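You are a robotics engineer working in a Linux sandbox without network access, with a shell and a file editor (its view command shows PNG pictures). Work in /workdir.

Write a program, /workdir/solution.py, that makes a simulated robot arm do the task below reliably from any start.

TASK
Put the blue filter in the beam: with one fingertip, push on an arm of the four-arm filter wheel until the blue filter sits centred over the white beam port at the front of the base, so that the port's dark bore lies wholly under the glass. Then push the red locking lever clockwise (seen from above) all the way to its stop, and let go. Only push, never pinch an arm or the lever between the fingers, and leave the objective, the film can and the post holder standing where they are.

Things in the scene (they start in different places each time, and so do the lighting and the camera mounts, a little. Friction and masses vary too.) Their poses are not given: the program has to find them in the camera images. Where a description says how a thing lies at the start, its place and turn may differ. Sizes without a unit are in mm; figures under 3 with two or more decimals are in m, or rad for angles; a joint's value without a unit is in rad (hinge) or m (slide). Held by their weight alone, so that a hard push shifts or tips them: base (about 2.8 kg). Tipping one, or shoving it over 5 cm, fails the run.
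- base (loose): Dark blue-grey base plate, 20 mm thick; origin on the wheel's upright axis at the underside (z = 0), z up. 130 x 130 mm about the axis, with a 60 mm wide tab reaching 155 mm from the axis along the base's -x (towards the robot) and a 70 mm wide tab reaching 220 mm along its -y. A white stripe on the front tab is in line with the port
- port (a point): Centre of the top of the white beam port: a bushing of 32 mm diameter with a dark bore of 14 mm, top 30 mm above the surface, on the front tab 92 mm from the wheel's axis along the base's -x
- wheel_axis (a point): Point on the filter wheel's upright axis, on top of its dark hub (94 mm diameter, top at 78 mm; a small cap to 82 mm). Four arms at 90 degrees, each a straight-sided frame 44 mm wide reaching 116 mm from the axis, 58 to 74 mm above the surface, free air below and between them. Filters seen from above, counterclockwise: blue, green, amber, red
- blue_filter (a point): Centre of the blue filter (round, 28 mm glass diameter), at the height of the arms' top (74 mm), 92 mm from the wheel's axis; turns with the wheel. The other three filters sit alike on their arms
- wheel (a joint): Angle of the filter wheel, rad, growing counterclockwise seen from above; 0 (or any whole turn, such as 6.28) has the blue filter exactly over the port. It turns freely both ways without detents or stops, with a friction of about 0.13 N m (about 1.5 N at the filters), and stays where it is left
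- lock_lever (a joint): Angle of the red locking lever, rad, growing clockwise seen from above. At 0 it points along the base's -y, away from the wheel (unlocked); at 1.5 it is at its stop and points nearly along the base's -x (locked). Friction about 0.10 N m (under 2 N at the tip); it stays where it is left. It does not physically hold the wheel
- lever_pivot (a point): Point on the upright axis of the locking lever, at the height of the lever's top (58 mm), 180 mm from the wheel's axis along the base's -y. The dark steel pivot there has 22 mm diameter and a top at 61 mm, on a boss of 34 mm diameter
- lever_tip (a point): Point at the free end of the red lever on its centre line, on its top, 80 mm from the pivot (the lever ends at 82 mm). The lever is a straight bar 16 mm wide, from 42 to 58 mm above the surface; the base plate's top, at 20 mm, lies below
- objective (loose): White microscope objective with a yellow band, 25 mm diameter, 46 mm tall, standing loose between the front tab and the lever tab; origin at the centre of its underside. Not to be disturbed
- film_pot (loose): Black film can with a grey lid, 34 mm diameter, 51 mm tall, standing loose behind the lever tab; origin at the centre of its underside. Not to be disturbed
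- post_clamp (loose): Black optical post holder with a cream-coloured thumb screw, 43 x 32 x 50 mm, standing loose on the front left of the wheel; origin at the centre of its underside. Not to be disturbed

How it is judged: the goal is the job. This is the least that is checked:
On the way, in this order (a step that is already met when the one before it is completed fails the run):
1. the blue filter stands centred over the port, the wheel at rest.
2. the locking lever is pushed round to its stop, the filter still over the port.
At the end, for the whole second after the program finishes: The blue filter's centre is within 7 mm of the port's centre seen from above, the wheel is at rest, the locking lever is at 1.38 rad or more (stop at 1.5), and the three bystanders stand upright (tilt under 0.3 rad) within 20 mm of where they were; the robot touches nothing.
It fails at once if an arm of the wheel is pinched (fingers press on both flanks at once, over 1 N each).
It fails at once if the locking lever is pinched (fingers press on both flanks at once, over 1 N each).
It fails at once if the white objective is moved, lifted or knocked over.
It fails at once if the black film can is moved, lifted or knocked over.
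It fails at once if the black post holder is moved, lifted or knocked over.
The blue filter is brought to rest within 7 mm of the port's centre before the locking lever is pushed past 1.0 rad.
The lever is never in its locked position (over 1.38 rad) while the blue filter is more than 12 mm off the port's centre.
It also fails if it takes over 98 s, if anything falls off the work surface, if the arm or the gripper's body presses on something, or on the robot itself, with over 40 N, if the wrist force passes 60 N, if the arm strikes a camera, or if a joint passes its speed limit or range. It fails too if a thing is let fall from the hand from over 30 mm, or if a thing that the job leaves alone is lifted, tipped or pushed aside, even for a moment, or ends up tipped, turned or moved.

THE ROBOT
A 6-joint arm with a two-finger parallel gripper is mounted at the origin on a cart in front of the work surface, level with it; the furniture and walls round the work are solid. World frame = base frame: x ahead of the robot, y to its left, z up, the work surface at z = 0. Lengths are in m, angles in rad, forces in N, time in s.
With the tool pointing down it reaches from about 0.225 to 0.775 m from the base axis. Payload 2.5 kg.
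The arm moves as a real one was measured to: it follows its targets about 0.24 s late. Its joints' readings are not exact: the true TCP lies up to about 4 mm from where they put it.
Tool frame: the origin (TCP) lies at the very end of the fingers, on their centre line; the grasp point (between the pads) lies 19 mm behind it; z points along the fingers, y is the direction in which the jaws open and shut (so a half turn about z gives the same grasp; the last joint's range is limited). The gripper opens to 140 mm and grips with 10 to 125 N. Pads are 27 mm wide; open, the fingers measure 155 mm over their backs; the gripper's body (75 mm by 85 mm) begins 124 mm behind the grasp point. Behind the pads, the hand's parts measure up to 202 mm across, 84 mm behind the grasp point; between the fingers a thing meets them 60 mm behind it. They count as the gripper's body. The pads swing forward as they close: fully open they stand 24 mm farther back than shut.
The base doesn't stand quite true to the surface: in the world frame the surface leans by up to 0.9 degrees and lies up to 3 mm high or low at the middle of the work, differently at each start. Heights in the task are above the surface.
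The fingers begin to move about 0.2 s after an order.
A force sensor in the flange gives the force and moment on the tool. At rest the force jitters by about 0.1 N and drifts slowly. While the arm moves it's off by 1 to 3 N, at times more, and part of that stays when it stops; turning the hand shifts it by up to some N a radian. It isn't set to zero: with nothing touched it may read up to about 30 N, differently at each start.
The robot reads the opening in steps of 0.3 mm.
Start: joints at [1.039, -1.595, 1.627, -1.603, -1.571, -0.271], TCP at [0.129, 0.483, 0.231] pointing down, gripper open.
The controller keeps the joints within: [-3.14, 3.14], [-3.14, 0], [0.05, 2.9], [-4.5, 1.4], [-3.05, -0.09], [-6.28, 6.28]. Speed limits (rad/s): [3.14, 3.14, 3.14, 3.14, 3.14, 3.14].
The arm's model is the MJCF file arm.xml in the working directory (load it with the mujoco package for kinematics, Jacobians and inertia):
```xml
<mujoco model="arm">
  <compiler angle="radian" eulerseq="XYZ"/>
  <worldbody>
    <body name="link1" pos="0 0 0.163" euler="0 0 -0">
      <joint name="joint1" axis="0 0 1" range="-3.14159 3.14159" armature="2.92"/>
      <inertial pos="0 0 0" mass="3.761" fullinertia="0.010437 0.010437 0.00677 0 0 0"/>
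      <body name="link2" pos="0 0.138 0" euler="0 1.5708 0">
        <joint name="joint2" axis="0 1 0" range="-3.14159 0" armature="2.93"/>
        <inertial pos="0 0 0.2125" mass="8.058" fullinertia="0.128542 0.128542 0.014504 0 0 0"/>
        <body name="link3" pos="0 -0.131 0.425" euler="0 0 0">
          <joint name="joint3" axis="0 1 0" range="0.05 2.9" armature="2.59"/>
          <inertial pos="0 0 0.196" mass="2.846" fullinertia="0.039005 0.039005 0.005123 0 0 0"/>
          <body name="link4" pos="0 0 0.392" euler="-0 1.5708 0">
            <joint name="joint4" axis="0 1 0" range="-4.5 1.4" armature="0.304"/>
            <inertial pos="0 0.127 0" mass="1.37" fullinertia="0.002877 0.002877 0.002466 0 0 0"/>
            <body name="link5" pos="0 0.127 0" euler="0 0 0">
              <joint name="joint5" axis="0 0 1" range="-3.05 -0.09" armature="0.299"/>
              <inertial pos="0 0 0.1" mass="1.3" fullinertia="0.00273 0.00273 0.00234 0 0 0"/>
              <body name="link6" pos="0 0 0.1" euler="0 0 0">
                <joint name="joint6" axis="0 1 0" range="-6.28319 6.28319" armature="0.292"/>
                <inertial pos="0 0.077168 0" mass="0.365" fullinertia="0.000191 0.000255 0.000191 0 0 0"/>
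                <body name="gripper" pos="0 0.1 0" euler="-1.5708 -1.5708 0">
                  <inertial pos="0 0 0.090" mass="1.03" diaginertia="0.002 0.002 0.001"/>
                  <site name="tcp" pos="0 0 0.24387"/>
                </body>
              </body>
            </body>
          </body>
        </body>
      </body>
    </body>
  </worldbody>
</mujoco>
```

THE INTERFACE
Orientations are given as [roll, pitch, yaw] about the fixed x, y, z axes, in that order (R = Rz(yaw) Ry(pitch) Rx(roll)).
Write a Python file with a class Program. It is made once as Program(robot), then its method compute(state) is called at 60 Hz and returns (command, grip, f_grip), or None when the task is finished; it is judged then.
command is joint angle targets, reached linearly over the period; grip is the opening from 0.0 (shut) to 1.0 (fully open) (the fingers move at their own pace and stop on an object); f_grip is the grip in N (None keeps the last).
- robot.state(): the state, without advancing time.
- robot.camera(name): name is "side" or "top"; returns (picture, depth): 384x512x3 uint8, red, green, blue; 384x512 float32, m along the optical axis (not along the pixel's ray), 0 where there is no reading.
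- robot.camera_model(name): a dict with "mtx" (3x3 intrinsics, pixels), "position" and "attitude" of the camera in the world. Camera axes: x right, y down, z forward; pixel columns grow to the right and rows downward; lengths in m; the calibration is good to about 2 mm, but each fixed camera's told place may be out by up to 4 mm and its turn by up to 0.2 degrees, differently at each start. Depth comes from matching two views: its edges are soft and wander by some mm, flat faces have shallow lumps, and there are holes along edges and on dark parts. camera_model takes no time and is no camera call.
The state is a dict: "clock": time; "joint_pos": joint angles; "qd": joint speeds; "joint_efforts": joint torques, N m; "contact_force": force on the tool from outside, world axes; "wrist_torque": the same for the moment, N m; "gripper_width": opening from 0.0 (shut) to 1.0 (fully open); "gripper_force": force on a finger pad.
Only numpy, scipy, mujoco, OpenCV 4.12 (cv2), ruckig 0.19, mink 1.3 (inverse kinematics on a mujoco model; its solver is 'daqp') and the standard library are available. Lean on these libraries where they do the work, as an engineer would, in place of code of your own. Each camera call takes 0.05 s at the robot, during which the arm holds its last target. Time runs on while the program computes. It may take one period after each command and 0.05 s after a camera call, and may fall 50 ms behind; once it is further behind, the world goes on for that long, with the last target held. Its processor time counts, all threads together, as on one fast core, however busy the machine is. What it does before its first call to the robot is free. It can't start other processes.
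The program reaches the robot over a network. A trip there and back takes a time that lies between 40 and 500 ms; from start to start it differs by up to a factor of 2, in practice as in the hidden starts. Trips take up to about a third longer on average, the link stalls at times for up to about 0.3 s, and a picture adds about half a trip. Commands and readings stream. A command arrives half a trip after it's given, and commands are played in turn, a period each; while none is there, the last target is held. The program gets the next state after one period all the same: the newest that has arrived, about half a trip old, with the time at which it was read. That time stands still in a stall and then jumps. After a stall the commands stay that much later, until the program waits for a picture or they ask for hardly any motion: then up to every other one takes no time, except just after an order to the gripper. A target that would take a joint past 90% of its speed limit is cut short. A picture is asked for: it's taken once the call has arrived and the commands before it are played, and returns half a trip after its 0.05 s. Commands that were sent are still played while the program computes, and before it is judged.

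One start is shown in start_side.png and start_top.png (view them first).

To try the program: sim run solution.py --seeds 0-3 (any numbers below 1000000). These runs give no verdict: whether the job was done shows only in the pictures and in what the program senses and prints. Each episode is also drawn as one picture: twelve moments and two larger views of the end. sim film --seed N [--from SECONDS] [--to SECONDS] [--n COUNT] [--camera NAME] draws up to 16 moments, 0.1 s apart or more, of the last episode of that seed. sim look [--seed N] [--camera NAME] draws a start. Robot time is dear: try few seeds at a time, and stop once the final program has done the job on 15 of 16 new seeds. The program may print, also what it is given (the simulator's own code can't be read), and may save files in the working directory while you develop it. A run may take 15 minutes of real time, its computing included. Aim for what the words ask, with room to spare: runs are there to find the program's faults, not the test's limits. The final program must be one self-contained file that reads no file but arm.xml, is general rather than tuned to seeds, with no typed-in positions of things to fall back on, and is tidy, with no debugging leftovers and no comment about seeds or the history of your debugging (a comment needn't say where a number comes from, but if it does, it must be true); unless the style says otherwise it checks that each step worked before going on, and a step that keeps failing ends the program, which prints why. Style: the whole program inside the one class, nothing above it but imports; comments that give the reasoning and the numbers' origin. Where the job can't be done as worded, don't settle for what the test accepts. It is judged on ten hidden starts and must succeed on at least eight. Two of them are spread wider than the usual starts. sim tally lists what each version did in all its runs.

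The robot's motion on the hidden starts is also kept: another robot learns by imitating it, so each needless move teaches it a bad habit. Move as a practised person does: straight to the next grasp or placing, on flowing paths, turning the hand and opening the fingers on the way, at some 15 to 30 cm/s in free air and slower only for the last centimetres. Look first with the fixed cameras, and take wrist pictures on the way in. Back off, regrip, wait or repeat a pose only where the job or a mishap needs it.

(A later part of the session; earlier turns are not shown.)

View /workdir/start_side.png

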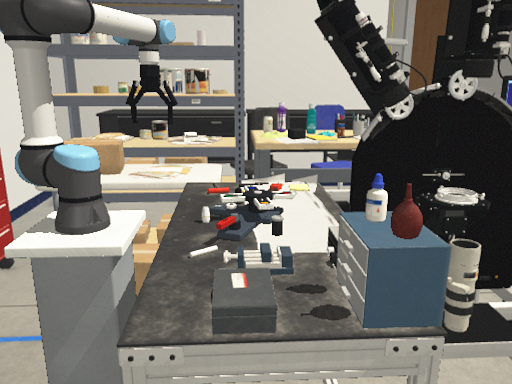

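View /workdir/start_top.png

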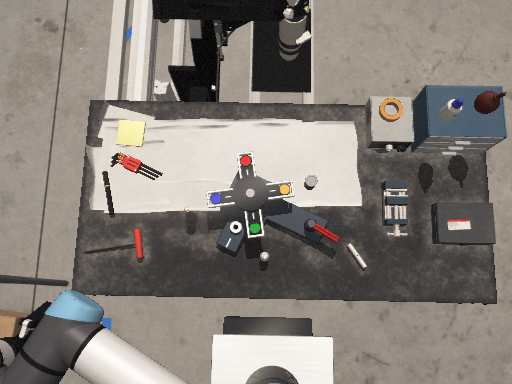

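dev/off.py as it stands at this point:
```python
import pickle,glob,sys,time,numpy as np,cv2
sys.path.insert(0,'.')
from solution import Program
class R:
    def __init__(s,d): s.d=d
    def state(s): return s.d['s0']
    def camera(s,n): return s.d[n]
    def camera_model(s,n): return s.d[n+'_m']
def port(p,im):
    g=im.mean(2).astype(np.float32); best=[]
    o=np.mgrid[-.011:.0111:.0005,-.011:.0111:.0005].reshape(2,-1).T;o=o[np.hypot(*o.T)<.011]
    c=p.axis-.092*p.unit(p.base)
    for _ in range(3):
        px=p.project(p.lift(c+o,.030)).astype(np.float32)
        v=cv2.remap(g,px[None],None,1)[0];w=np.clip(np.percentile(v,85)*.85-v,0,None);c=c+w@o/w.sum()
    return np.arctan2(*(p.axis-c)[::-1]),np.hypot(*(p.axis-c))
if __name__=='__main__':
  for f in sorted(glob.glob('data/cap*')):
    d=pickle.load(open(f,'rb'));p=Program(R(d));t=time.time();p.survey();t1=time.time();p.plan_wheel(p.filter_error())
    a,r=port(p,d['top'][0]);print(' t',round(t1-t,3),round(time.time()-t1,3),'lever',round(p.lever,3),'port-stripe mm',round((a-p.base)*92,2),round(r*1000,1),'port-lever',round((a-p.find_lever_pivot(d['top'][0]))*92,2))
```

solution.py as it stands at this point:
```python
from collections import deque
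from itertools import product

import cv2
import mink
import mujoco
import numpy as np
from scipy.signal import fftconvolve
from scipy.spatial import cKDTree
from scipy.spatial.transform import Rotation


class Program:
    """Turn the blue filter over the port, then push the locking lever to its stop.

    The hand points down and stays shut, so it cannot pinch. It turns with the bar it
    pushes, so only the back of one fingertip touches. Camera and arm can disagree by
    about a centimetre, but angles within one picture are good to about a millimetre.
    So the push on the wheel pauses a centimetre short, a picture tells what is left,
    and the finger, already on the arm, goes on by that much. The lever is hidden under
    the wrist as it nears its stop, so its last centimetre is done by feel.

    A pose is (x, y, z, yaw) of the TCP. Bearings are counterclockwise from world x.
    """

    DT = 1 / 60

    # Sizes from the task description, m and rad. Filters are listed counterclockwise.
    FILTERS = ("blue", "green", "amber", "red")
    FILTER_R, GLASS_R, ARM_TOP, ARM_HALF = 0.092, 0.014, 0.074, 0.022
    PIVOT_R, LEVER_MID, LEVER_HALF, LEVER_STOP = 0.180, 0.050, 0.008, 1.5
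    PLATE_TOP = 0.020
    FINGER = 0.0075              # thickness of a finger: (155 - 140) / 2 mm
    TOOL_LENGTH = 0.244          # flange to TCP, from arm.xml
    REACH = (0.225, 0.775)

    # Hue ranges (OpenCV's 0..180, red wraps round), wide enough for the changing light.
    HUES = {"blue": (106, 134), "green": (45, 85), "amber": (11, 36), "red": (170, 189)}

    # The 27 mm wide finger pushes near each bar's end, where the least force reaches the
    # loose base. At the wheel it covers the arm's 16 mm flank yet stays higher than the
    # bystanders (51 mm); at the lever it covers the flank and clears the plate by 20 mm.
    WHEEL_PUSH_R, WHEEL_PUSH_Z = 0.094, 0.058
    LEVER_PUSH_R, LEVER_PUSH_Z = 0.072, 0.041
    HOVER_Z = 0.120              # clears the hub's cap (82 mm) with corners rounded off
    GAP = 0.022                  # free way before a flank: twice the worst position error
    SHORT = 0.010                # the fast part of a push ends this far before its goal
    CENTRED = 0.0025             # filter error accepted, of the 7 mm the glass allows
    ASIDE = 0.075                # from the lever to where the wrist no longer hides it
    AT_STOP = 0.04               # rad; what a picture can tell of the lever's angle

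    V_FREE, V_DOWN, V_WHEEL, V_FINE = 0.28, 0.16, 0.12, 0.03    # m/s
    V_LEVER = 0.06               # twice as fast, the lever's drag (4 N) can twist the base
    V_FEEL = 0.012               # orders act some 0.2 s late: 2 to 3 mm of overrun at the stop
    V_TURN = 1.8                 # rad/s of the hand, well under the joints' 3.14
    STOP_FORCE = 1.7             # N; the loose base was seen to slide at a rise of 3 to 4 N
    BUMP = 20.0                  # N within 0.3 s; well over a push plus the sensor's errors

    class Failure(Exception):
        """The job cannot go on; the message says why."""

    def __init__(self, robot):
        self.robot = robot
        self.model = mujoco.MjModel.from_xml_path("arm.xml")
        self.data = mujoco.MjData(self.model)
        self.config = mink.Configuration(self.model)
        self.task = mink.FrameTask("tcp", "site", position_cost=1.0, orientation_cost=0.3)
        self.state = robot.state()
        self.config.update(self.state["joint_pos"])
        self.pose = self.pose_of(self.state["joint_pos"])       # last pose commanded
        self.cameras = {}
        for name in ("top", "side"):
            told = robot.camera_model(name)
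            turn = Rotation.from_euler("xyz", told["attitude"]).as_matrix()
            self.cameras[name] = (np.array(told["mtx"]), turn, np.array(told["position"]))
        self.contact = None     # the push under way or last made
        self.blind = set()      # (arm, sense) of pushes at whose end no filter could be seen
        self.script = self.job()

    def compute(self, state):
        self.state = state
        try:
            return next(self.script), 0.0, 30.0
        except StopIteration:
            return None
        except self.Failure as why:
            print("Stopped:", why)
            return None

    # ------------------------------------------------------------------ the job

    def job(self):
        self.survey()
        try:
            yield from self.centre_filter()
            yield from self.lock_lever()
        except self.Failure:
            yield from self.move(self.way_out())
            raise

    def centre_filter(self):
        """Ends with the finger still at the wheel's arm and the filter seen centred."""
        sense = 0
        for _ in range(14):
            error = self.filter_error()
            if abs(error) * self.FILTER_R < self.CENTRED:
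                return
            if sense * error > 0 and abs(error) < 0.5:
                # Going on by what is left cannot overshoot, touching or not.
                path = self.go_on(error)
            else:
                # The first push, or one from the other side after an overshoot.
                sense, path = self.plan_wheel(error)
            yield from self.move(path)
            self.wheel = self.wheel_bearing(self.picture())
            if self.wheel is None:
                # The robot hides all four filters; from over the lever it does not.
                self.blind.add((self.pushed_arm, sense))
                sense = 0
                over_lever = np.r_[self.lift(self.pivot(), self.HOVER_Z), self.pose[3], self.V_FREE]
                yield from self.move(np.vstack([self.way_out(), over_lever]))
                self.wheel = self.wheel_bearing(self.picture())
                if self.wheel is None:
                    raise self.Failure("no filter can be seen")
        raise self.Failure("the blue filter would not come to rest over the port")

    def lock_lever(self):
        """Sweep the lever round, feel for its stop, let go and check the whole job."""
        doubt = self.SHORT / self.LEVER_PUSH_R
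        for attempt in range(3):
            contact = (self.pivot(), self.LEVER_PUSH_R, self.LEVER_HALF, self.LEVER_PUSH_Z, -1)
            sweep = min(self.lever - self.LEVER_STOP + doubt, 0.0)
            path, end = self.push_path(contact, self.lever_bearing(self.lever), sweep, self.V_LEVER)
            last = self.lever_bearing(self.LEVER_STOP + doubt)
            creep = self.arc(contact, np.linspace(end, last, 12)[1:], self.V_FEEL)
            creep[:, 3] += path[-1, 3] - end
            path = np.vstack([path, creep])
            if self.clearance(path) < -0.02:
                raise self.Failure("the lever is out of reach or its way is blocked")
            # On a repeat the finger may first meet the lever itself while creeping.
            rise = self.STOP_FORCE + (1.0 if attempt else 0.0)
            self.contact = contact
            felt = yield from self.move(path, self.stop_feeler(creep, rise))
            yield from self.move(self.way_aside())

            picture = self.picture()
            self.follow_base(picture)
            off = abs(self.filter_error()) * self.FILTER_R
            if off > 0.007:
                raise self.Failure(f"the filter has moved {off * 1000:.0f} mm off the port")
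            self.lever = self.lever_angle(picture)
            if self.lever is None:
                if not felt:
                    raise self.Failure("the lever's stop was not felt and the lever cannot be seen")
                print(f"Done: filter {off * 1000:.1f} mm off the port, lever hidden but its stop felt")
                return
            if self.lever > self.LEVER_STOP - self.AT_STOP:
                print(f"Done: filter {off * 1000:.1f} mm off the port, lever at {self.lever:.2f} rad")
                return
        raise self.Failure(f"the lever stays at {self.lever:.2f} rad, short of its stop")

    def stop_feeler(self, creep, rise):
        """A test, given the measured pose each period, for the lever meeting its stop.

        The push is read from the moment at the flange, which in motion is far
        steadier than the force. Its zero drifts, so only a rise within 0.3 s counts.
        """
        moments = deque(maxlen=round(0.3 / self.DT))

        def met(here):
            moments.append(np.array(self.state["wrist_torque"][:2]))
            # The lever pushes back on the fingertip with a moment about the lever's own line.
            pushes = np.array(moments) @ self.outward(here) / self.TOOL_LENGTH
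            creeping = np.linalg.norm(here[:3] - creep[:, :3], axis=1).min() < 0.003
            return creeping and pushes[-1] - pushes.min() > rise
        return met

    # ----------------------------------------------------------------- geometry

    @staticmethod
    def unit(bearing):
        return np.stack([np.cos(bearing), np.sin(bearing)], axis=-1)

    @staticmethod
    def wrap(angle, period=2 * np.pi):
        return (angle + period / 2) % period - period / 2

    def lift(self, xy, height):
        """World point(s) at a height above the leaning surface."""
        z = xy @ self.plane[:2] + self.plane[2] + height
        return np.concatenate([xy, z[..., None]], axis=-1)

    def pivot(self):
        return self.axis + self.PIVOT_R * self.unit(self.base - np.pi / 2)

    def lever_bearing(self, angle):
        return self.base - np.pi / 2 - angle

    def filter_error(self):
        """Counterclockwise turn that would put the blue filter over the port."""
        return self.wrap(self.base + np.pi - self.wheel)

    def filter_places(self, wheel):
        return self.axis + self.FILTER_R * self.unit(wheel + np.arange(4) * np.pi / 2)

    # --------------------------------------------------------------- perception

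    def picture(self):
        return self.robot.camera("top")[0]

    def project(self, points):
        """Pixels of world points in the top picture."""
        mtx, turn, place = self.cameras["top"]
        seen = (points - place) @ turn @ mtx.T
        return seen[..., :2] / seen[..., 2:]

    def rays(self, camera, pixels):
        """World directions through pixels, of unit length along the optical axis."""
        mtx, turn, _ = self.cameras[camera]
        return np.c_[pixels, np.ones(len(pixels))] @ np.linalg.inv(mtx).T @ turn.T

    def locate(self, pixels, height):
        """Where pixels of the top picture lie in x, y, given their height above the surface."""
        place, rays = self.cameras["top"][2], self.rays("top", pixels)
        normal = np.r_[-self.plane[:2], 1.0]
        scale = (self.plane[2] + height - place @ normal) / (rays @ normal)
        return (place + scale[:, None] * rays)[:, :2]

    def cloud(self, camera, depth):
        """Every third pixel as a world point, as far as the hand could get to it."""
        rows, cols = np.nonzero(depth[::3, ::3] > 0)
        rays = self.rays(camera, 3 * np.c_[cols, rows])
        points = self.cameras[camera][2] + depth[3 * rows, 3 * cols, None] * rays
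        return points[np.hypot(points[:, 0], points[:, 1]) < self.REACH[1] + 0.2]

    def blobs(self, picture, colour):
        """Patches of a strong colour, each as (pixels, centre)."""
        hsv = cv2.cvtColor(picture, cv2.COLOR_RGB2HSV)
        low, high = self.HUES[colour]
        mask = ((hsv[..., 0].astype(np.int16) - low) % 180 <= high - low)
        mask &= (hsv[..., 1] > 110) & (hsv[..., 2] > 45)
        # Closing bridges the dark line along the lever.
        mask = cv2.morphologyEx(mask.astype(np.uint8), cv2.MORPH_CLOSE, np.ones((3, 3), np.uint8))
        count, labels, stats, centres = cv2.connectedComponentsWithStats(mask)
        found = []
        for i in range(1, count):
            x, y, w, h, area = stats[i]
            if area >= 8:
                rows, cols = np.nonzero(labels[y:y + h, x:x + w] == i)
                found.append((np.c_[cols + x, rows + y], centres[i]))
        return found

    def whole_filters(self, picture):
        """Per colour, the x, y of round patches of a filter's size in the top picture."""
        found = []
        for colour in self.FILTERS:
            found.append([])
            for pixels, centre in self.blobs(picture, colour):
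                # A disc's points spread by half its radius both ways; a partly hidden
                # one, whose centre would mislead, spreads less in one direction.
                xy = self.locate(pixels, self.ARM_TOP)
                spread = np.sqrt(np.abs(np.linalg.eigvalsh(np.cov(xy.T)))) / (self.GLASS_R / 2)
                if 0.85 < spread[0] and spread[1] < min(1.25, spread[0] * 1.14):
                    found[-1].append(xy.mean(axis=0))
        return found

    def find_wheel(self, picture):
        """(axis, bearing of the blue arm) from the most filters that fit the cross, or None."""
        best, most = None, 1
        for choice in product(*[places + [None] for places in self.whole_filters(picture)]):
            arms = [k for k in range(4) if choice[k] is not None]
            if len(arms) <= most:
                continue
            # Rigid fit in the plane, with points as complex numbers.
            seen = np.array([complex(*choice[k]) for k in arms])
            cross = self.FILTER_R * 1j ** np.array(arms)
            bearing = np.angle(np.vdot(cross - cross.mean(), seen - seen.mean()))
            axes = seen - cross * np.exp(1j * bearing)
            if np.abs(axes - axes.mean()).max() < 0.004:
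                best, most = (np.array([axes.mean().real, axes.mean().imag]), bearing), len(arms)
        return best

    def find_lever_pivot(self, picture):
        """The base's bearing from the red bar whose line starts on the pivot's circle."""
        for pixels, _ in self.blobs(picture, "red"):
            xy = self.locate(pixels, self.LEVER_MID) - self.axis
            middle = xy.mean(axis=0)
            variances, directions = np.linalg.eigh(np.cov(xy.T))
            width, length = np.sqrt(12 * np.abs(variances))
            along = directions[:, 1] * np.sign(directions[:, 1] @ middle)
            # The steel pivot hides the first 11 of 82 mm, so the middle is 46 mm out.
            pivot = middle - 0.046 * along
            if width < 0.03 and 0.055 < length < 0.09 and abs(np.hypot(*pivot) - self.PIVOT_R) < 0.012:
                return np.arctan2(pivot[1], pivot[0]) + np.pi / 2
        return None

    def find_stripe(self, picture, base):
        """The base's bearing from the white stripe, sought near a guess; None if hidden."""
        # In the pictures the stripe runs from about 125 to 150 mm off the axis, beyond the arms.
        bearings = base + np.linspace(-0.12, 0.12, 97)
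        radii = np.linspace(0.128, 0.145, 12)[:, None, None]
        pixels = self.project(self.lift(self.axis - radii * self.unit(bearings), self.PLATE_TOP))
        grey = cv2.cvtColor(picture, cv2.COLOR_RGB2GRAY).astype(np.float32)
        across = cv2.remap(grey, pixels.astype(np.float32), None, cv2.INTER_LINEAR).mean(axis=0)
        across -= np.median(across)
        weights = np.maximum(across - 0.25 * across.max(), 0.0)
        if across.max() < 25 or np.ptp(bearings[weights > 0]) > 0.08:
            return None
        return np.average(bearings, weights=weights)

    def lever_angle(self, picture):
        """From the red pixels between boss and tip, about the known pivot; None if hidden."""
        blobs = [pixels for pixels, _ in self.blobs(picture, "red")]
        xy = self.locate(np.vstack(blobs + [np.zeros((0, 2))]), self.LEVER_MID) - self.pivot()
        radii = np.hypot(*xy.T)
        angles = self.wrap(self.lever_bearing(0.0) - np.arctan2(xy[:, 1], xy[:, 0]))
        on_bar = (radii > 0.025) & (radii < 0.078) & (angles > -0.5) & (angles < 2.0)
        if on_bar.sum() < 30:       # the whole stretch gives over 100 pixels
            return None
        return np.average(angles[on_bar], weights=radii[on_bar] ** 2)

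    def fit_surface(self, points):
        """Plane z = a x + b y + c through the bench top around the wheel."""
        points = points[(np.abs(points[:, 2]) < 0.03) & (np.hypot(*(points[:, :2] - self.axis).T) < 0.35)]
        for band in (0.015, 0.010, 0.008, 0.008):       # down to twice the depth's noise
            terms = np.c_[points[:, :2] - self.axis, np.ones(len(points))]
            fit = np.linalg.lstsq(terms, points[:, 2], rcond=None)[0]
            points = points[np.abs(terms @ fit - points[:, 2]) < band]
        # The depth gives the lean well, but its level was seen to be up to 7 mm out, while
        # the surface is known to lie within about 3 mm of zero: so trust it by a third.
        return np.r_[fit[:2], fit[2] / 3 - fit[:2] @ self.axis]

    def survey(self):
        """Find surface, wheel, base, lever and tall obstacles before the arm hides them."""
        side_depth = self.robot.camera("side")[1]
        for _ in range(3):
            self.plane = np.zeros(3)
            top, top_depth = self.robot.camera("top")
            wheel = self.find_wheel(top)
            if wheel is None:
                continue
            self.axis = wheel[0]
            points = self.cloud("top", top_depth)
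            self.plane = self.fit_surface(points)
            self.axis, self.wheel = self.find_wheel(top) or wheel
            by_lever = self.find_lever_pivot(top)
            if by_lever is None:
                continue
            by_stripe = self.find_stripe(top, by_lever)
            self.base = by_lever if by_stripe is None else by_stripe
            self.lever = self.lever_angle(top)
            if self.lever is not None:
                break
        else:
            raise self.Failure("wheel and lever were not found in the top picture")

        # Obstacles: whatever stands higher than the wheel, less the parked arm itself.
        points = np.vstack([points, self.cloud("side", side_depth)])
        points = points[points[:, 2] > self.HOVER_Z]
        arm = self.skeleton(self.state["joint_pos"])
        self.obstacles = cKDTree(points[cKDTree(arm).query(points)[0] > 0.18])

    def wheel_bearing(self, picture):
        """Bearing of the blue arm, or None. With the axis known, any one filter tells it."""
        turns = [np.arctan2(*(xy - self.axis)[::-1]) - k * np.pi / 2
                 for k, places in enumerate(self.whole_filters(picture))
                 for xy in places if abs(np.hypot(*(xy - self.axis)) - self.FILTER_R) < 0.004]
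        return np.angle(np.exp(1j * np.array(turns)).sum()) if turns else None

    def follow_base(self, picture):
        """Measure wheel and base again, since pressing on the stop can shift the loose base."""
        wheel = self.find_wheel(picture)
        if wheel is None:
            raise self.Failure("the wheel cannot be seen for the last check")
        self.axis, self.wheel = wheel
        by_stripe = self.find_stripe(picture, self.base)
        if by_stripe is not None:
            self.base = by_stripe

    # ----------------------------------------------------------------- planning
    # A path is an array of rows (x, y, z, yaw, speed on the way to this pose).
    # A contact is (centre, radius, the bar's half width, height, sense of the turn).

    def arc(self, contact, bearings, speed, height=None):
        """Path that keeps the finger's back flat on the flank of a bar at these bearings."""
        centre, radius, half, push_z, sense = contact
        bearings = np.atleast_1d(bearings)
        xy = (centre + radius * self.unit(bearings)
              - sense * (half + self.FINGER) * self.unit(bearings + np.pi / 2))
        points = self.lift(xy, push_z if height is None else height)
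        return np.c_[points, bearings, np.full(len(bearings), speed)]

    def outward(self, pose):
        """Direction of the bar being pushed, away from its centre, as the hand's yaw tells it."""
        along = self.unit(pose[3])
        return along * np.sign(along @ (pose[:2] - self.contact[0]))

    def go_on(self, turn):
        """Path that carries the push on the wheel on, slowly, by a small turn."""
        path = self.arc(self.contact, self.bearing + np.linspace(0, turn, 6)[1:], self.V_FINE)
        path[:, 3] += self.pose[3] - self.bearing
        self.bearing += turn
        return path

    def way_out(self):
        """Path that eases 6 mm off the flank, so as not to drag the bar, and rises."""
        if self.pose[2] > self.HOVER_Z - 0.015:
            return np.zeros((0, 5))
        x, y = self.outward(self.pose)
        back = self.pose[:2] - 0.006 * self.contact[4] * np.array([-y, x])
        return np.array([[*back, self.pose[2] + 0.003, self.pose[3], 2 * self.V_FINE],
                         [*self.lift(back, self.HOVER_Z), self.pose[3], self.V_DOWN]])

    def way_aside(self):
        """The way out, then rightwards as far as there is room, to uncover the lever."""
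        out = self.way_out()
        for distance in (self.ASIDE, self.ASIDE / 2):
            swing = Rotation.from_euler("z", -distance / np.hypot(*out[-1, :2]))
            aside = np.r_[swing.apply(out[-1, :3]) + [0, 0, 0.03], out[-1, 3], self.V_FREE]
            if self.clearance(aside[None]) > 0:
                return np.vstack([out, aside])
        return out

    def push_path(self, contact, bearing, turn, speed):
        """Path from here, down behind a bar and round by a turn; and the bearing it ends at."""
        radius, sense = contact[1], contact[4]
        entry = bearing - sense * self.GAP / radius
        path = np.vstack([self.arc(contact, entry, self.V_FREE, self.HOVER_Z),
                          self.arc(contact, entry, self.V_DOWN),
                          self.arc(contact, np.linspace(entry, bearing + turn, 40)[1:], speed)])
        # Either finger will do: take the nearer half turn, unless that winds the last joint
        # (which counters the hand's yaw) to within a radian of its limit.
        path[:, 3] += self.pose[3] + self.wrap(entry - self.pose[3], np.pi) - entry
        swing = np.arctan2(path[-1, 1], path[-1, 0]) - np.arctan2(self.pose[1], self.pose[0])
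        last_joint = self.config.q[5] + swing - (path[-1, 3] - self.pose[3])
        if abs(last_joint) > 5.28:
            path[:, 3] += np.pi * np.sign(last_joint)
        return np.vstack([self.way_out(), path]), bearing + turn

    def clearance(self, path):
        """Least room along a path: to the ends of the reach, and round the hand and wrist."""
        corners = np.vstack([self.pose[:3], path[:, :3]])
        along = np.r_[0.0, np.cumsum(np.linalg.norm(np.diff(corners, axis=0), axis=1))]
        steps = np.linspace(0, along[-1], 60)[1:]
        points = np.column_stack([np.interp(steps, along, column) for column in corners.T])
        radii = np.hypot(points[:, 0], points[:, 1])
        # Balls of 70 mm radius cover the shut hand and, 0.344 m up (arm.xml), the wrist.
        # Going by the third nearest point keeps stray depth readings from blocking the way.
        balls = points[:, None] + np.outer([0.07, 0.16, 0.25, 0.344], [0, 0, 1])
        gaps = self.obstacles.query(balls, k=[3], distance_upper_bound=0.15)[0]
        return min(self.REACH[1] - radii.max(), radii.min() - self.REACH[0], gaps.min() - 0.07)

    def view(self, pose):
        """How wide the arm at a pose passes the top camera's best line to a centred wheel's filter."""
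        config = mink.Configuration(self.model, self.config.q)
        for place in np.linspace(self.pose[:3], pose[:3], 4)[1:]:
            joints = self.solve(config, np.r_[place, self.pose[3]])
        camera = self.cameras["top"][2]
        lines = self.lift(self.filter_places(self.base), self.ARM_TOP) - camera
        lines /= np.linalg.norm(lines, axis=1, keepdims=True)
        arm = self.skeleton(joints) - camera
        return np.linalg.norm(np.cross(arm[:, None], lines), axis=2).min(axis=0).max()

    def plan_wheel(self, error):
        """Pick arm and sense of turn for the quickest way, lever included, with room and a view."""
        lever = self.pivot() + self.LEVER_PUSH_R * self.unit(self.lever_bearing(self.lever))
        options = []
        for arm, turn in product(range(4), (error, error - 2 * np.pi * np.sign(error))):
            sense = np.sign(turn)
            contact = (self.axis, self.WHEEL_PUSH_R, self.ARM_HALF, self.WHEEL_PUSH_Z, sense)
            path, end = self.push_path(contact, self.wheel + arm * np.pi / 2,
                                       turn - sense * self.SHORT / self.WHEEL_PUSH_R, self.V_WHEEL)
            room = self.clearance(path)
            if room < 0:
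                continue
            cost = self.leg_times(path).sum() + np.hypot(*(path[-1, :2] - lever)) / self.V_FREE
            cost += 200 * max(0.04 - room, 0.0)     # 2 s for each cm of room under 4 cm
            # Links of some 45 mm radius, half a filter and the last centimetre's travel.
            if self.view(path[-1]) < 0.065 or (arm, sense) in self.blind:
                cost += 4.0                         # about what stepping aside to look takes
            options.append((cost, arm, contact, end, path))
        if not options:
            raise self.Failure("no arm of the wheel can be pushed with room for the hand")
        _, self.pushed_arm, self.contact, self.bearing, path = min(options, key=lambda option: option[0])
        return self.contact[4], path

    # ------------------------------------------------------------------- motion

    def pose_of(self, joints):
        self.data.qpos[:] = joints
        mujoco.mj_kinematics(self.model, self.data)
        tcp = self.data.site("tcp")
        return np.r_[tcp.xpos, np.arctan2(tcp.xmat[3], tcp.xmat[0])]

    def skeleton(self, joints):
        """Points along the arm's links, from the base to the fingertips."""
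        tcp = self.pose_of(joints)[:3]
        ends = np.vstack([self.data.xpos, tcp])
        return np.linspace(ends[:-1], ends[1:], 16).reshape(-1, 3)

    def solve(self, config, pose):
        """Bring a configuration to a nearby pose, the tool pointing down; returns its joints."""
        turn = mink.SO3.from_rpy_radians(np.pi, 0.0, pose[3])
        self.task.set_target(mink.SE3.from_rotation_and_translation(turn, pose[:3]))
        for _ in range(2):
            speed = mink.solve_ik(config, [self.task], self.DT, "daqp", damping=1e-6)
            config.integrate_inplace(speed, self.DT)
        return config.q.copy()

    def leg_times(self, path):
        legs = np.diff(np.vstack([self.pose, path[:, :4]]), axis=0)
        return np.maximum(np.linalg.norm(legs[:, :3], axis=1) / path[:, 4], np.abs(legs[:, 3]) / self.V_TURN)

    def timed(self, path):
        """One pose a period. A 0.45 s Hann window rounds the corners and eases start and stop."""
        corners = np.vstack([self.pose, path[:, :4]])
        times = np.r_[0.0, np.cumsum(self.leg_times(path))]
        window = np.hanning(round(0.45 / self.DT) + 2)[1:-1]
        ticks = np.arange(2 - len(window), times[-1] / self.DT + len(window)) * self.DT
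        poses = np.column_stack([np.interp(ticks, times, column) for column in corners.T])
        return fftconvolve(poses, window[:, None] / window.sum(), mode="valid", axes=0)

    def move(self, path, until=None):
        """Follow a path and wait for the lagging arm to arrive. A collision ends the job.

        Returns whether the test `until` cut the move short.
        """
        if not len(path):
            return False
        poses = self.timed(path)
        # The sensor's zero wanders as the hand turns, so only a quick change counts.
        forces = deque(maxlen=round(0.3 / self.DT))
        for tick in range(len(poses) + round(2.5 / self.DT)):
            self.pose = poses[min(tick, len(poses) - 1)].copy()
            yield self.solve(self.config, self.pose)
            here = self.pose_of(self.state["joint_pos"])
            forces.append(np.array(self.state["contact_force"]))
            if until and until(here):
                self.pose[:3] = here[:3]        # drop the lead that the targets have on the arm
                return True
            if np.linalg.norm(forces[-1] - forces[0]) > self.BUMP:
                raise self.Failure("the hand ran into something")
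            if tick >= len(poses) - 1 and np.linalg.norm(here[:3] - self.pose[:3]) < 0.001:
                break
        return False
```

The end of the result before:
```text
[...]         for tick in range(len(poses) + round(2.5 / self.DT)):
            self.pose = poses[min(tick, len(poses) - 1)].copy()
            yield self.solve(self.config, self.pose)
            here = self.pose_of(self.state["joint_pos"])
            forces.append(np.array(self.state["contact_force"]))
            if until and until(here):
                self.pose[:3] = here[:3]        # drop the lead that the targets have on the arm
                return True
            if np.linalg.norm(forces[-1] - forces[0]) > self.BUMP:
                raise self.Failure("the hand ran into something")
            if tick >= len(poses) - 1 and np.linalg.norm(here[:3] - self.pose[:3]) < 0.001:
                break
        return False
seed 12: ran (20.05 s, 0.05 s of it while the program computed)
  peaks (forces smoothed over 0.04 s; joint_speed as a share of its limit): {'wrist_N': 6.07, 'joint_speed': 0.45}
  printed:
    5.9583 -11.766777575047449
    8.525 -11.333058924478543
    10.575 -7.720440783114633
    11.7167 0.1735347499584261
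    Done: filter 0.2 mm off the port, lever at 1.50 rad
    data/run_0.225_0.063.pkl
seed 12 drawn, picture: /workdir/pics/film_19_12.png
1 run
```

```bash
cd /workdir; python - <<'E'
s=open('solution.py').read()
def rep(a,b,n=1):
    global s
    assert s.count(a)==n,a
    s=s.replace(a,b)
rep('"""Patches of a strong colour, each as (pixels, centre)."""','"""Patches of a strong colour, each as an array of (column, row)."""')
rep("count, labels, stats, centres =","count, labels, stats, _ =")
rep("found.append((np.c_[cols + x, rows + y], centres[i]))","found.append(np.c_[cols + x, rows + y])")
rep("for pixels, centre in self.blobs","for pixels in self.blobs")
rep('''        blobs = [pixels for pixels, _ in self.blobs(picture, "red")]
        xy = self.locate(np.vstack(blobs + [np.zeros((0, 2))]), self.LEVER_MID) - self.pivot()
''','''        pixels = np.vstack(self.blobs(picture, "red") + [np.zeros((0, 2))])
        xy = self.locate(pixels, self.LEVER_MID) - self.pivot()
''')
rep("for pixels, _ in self.blobs","for pixels in self.blobs")
rep("find_lever_pivot","base_from_lever",2)
rep("find_stripe","base_from_stripe",3)
rep('''"""How wide the arm at a pose passes the top camera's best line to a centred wheel's filter."""''','''"""Distance from the arm at a pose to the clearest line of sight to a filter at the goal."""''')
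rep("twice the worst position error","twice the position error allowed for")
rep("but angles within one picture are good to about a millimetre","but places within one picture agree to about a millimetre")
open('solution.py','w').write(s)
E
sed -i 's/find_lever_pivot/base_from_lever/' dev/off.py
mkdir -p looks; for s in $(seq 200 259); do f=$(sim look --seed $s --camera top | awk '{print $2}'); cp $f looks/$s.png; done
python - <<'E'
import sys;sys.path.insert(0,'dev')
from off import *
d=pickle.load(open(sorted(glob.glob('data/cap*'))[1],'rb'));p=Program(R(d));p.plane=np.zeros(3);A=[]
for f in sorted(glob.glob('looks/*')):
    im=cv2.imread(f)[...,::-1].copy();w=p.find_wheel(im)
    if w is None: print(f,'NO WHEEL');continue
    p.axis,p.wheel=w;n=[sum(np.linalg.norm(q-p.axis)<.1 for q in a) for a in p.whole_filters(im)]
    b=p.base_from_lever(im)
    if b is None: print(f,'NO LEVER');continue
    s=p.base_from_stripe(im,b)
    if s is None or sum(n)<4: print(f,'stripe',s,n);continue
    p.base=s;A.append([*p.axis,s,s-b,p.lever_angle(im),abs(p.filter_error())])
print(len(A));print(np.percentile(A,[0,10,50,90,100],axis=0).round(3))
E
```

```text
looks/200.png stripe -0.136566229254246 [0, np.int64(1), np.int64(1), np.int64(1)]
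looks/206.png stripe 0.42124361707225894 [np.int64(1), 0, np.int64(1), np.int64(1)]
58
[[ 4.980e-01  1.900e-02 -5.060e-01 -1.900e-02 -3.500e-02  7.570e-01]
 [ 5.210e-01  5.300e-02 -4.340e-01 -1.200e-02  1.500e-02  1.162e+00]
 [ 5.690e-01  1.230e-01 -3.400e-02 -8.000e-03  1.400e-01  2.172e+00]
 [ 6.220e-01  2.080e-01  3.030e-01 -3.000e-03  2.870e-01  2.884e+00]
 [ 6.760e-01  2.390e-01  5.860e-01  3.000e-03  3.350e-01  3.131e+00]]
```

```bash
cd /workdir; python - <<'E'
import sys;sys.path.insert(0,'dev')
from off import *
d=pickle.load(open(sorted(glob.glob('data/cap*'))[1],'rb'));p=Program(R(d));p.plane=np.zeros(3);A=[];I=[]
for f in sorted(glob.glob('looks/*')):
    im=cv2.imread(f)[...,::-1].copy();p.axis,p.wheel=p.find_wheel(im);hsv=cv2.cvtColor(im,cv2.COLOR_RGB2HSV);row=[]
    for k,c in enumerate(p.FILTERS):
        e=p.filter_places(p.wheel)[k];u=p.project(p.lift(e,.074)).round().astype(int)
        xy=min([p.locate(b,.074) for b in p.blobs(im,c)],key=lambda x:np.linalg.norm(x.mean(0)-e))
        sp=np.sqrt(np.linalg.eigvalsh(np.cov(xy.T)))/.007;row.append([*np.median(hsv[u[1]-2:u[1]+3,u[0]-2:u[0]+3].reshape(-1,3),0),sp[0],sp[1]/sp[0]])
    A.append(row)
    if f[6:9] in('200','206'): print(np.round(row,2));u=p.project(p.lift(p.axis,.074)).astype(int);I.append(cv2.resize(im[u[1]-55:u[1]+55,u[0]-55:u[0]+55,::-1],None,fx=6,fy=6,interpolation=0))
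np.set_printoptions(suppress=True);print(np.min(A,0).round(2),np.max(A,0).round(2),sep='\n');cv2.imwrite('/tmp/a.png',np.hstack(I))
E
```

View /tmp/a.png

```text
[[117.   222.   226.     0.96   1.14]
 [ 63.   183.   176.     1.01   1.02]
 [ 25.   181.   226.     0.98   1.09]
 [  0.   209.   224.     1.     1.07]]
[[119.   188.   221.     0.95   1.04]
 [ 62.   156.   164.     0.88   1.15]
 [ 18.   173.   249.     0.94   1.07]
 [  1.   184.   230.     0.93   1.07]]
[[116.   160.   206.     0.9    1.01]
 [ 61.   133.   147.     0.88   1.  ]
 [ 16.   151.   220.     0.91   1.01]
 [  0.   166.   214.     0.92   1.01]]
[[119.   227.   248.     1.04   1.14]
 [ 64.   187.   221.     1.01   1.15]
 [ 30.   194.   253.     1.04   1.13]
 [  1.   213.   250.     1.03   1.14]]
```

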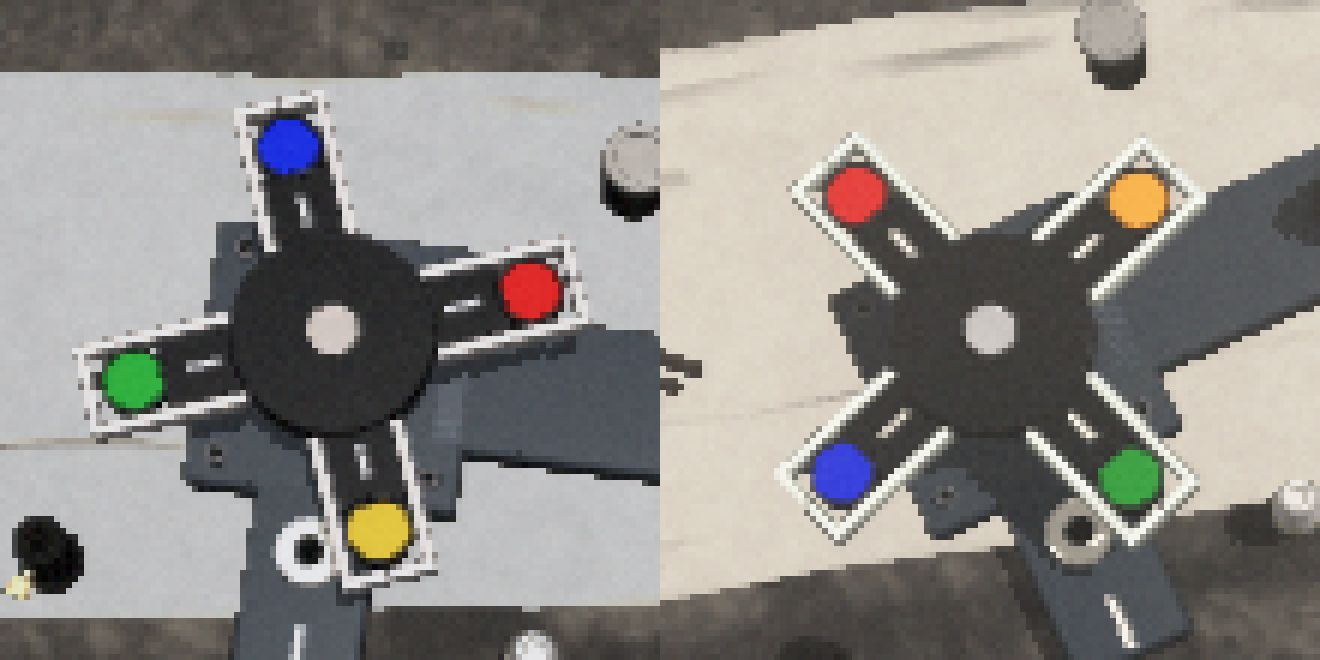

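```bash
cd /workdir; sed -i 's/0.85 < spread\[0\] and spread\[1\] < min(1.25, spread\[0\] \* 1.14)/0.82 < spread[0] and spread[1] < min(1.25, spread[0] * 1.2)/; s/"blue": (106, 134)/"blue": (110, 132)/; s/hsv\[..., 1\] > 110/hsv[..., 1] > 100/' solution.py
python - <<'E'
import sys;sys.path.insert(0,'dev')
from off import *
d=pickle.load(open(sorted(glob.glob('data/cap*'))[1],'rb'));p=Program(R(d));p.plane=np.zeros(3);ok=0
for f in sorted(glob.glob('looks/*')):
    im=cv2.imread(f)[...,::-1].copy();p.axis,p.wheel=p.find_wheel(im);n=[sum(np.linalg.norm(q-p.axis)<.1 for q in a) for a in p.whole_filters(im)]
    ok+=sum(n)==4 and p.base_from_stripe(im,p.base_from_lever(im)) is not None
print(ok)
E
sim run solution.py --seeds 1000-1007
```

```text
60
seed 1000: ran (16.0 s)
  peaks (forces smoothed over 0.04 s; joint_speed as a share of its limit): {'wrist_N': 7.36, 'joint_speed': 0.48}
  printed:
    Done: filter 0.2 mm off the port, lever at 1.50 rad
seed 1001: ran (15.46 s)
  peaks (forces smoothed over 0.04 s; joint_speed as a share of its limit): {'wrist_N': 4.76, 'joint_speed': 0.33}
  printed:
    Done: filter 0.3 mm off the port, lever at 1.49 rad
seed 1002: ran (15.22 s)
  peaks (forces smoothed over 0.04 s; joint_speed as a share of its limit): {'wrist_N': 4.91, 'joint_speed': 0.34}
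  printed:
    Done: filter 0.2 mm off the port, lever at 1.49 rad
seed 1003: ran (14.38 s)
  peaks (forces smoothed over 0.04 s; joint_speed as a share of its limit): {'wrist_N': 5.95, 'joint_speed': 0.47}
  printed:
    Done: filter 1.0 mm off the port, lever at 1.49 rad
seed 1004: ran (15.85 s)
  peaks (forces smoothed over 0.04 s; joint_speed as a share of its limit): {'wrist_N': 6.03, 'joint_speed': 0.47}
  printed:
    Done: filter 0.6 mm off the port, lever at 1.50 rad
seed 1005: ran (13.96 s)
  peaks (forces smoothed over 0.04 s; joint_speed as a share of its limit): {'wrist_N': 5.05, 'joint_speed': 0.46}
  printed:
    Done: filter 0.6 mm off the port, lever at 1.50 rad
seed 1006: ran (15.13 s)
  peaks (forces smoothed over 0.04 s; joint_speed as a share of its limit): {'wrist_N': 5.67, 'joint_speed': 0.46}
  printed:
    Done: filter 0.1 mm off the port, lever at 1.50 rad
seed 1007: ran (15.77 s)
  peaks (forces smoothed over 0.04 s; joint_speed as a share of its limit): {'wrist_N': 6.95, 'joint_speed': 0.46}
  printed:
    Done: filter 0.7 mm off the port, lever at 1.50 rad
seed 1000 drawn, picture: /workdir/pics/film_27_1000.png
seed 1001 drawn, picture: /workdir/pics/film_27_1001.png
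seed 1002 drawn, picture: /workdir/pics/film_27_1002.png
seed 1003 drawn, picture: /workdir/pics/film_27_1003.png
seed 1004 drawn, picture: /workdir/pics/film_27_1004.png
seed 1005 drawn, picture: /workdir/pics/film_27_1005.png
seed 1006 drawn, picture: /workdir/pics/film_27_1006.png
seed 1007 drawn, picture: /workdir/pics/film_27_1007.png
8 run
```

```bash
cd /workdir; sim run solution.py --seeds 1008-1015 | grep -v drawn; sim film --seed 1000 --from 2 --to 14.5 --n 16 --camera top; sim tally
```

View /workdir/pics/film_27_1000.png

```text
seed 1008: ran (13.69 s)
  peaks (forces smoothed over 0.04 s; joint_speed as a share of its limit): {'wrist_N': 5.63, 'joint_speed': 0.41}
  printed:
    Done: filter 0.5 mm off the port, lever at 1.49 rad
seed 1009: ran (14.42 s)
  peaks (forces smoothed over 0.04 s; joint_speed as a share of its limit): {'wrist_N': 4.45, 'joint_speed': 0.46}
  printed:
    Done: filter 0.1 mm off the port, lever at 1.48 rad
seed 1010: ran (13.9 s)
  peaks (forces smoothed over 0.04 s; joint_speed as a share of its limit): {'wrist_N': 5.57, 'joint_speed': 0.46}
  printed:
    Done: filter 0.3 mm off the port, lever at 1.49 rad
seed 1011: ran (15.26 s)
  peaks (forces smoothed over 0.04 s; joint_speed as a share of its limit): {'wrist_N': 5.2, 'joint_speed': 0.43}
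  printed:
    Done: filter 0.3 mm off the port, lever at 1.50 rad
seed 1012: ran (15.32 s)
  peaks (forces smoothed over 0.04 s; joint_speed as a share of its limit): {'wrist_N': 5.64, 'joint_speed': 0.37}
  printed:
    Done: filter 0.4 mm off the port, lever at 1.49 rad
seed 1013: ran (15.28 s)
  peaks (forces smoothed over 0.04 s; joint_speed as a share of its limit): {'wrist_N': 5.84, 'joint_speed': 0.45}
  printed:
    Done: filter 0.3 mm off the port, lever at 1.49 rad
seed 1014: ran (15.46 s)
  peaks (forces smoothed over 0.04 s; joint_speed as a share of its limit): {'wrist_N': 5.68, 'joint_speed': 0.38}
  printed:
    Done: filter 0.6 mm off the port, lever at 1.49 rad
seed 1015: ran (13.07 s)
  peaks (forces smoothed over 0.04 s; joint_speed as a share of its limit): {'wrist_N': 4.6, 'joint_speed': 0.42}
  printed:
    Done: filter 0.2 mm off the port, lever at 1.50 rad
8 run
picture: /workdir/pics/part_0_1000.png
version 1, dev/cap.py: 6 runs, on seeds 0-5; peak wrist force 0 N, highest fall 0 mm, largest shift of a thing to be left alone 0 mm
version 2, dev/logged.py: 2 runs, on seeds 0-1; peak wrist force 5 N, highest fall 0 mm, largest shift of a thing to be left alone 0 mm
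version 3, dev/logged.py: 3 runs, on seeds 1-3; peak wrist force 6 N, highest fall 0 mm, largest shift of a thing to be left alone 0 mm
version 4, dev/logged.py: 4 runs, on seeds 8-11; peak wrist force 8 N, highest fall 0 mm, largest shift of a thing to be left alone 0 mm
version 5, dev/forced.py: 3 runs, on seeds 10-12; peak wrist force 8 N, highest fall 0 mm, largest shift of a thing to be left alone 0 mm
version 6, dev/forced.py: 1 runs, on seeds 12; peak wrist force 6 N, highest fall 0 mm, largest shift of a thing to be left alone 0 mm
version 7, solution.py as it stands: 16 runs, on seeds 1000-1015; peak wrist force 7 N, highest fall 0 mm, largest shift of a thing to be left alone 0 mm
```

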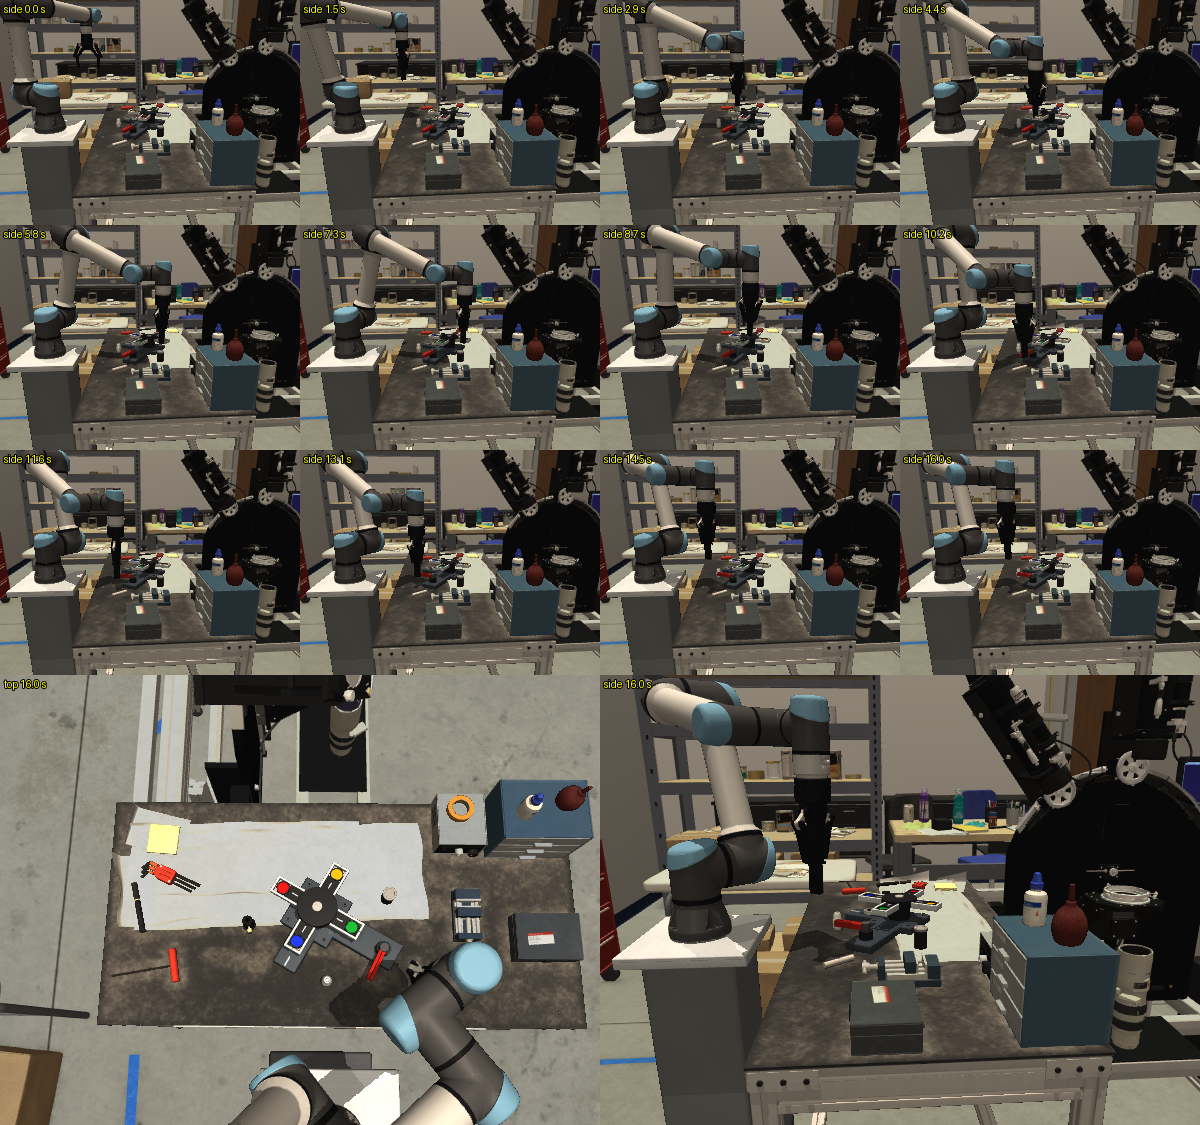

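```bash
cd /workdir; python -c "
import cv2,glob,numpy as np
I=[cv2.resize(cv2.imread(glob.glob(f'pics/film_*_{s}.png')[0])[800:1020,170:450],None,fx=1.7,fy=1.7,interpolation=2) for s in range(1000,1016)]
cv2.imwrite('/tmp/a.png',np.vstack([np.hstack(I[i:i+4]) for i in (0,4,8,12)]))"; grep -n -i "dbg\|seed" solution.py
```

View /tmp/a.png

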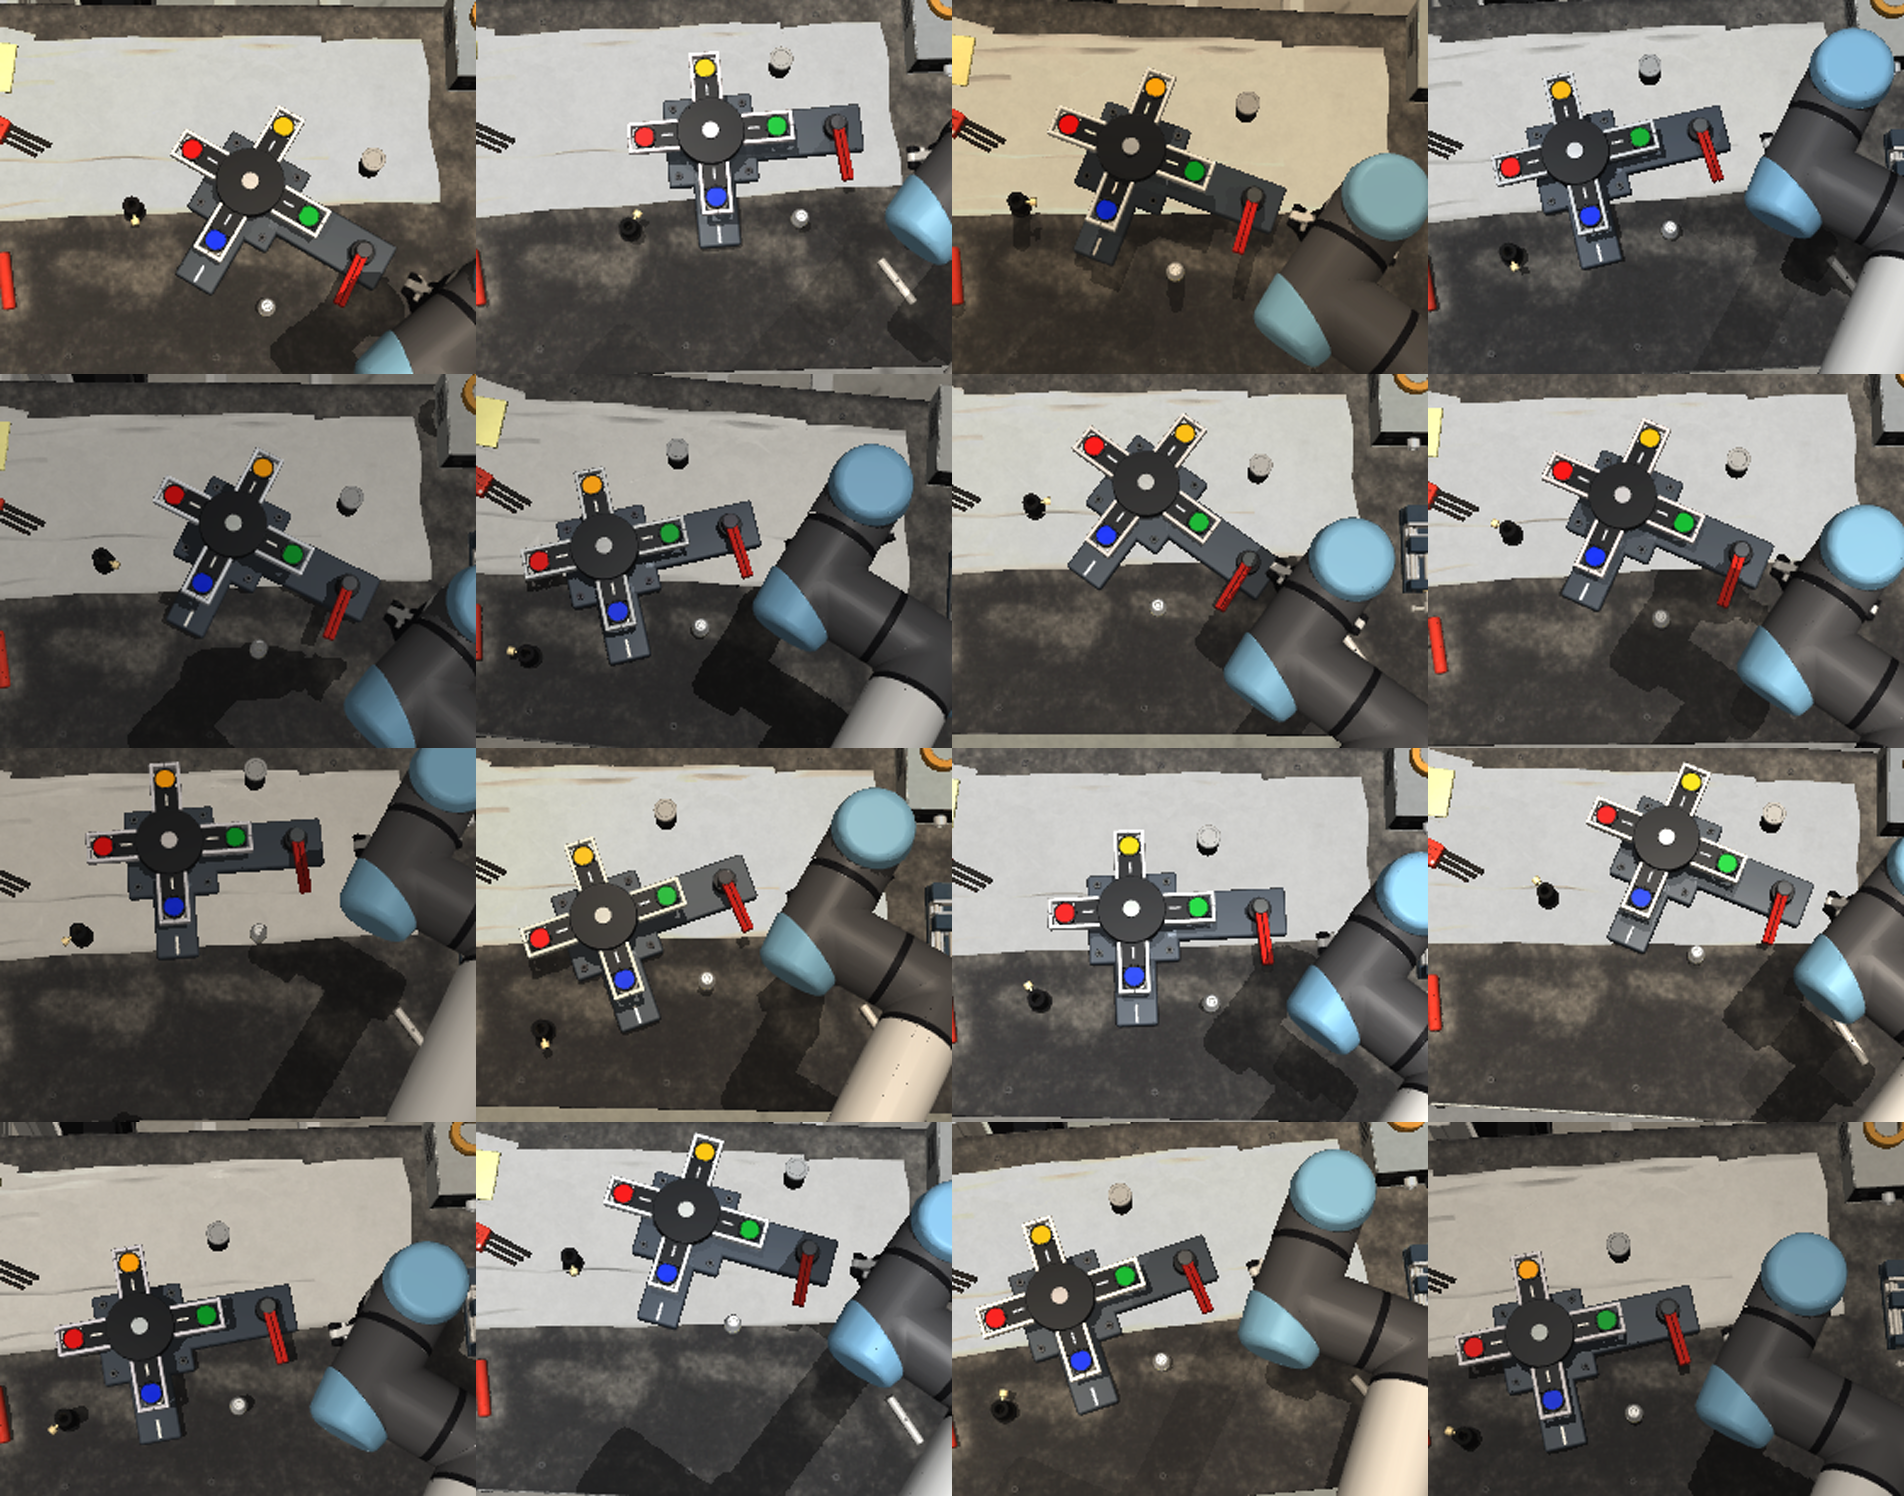

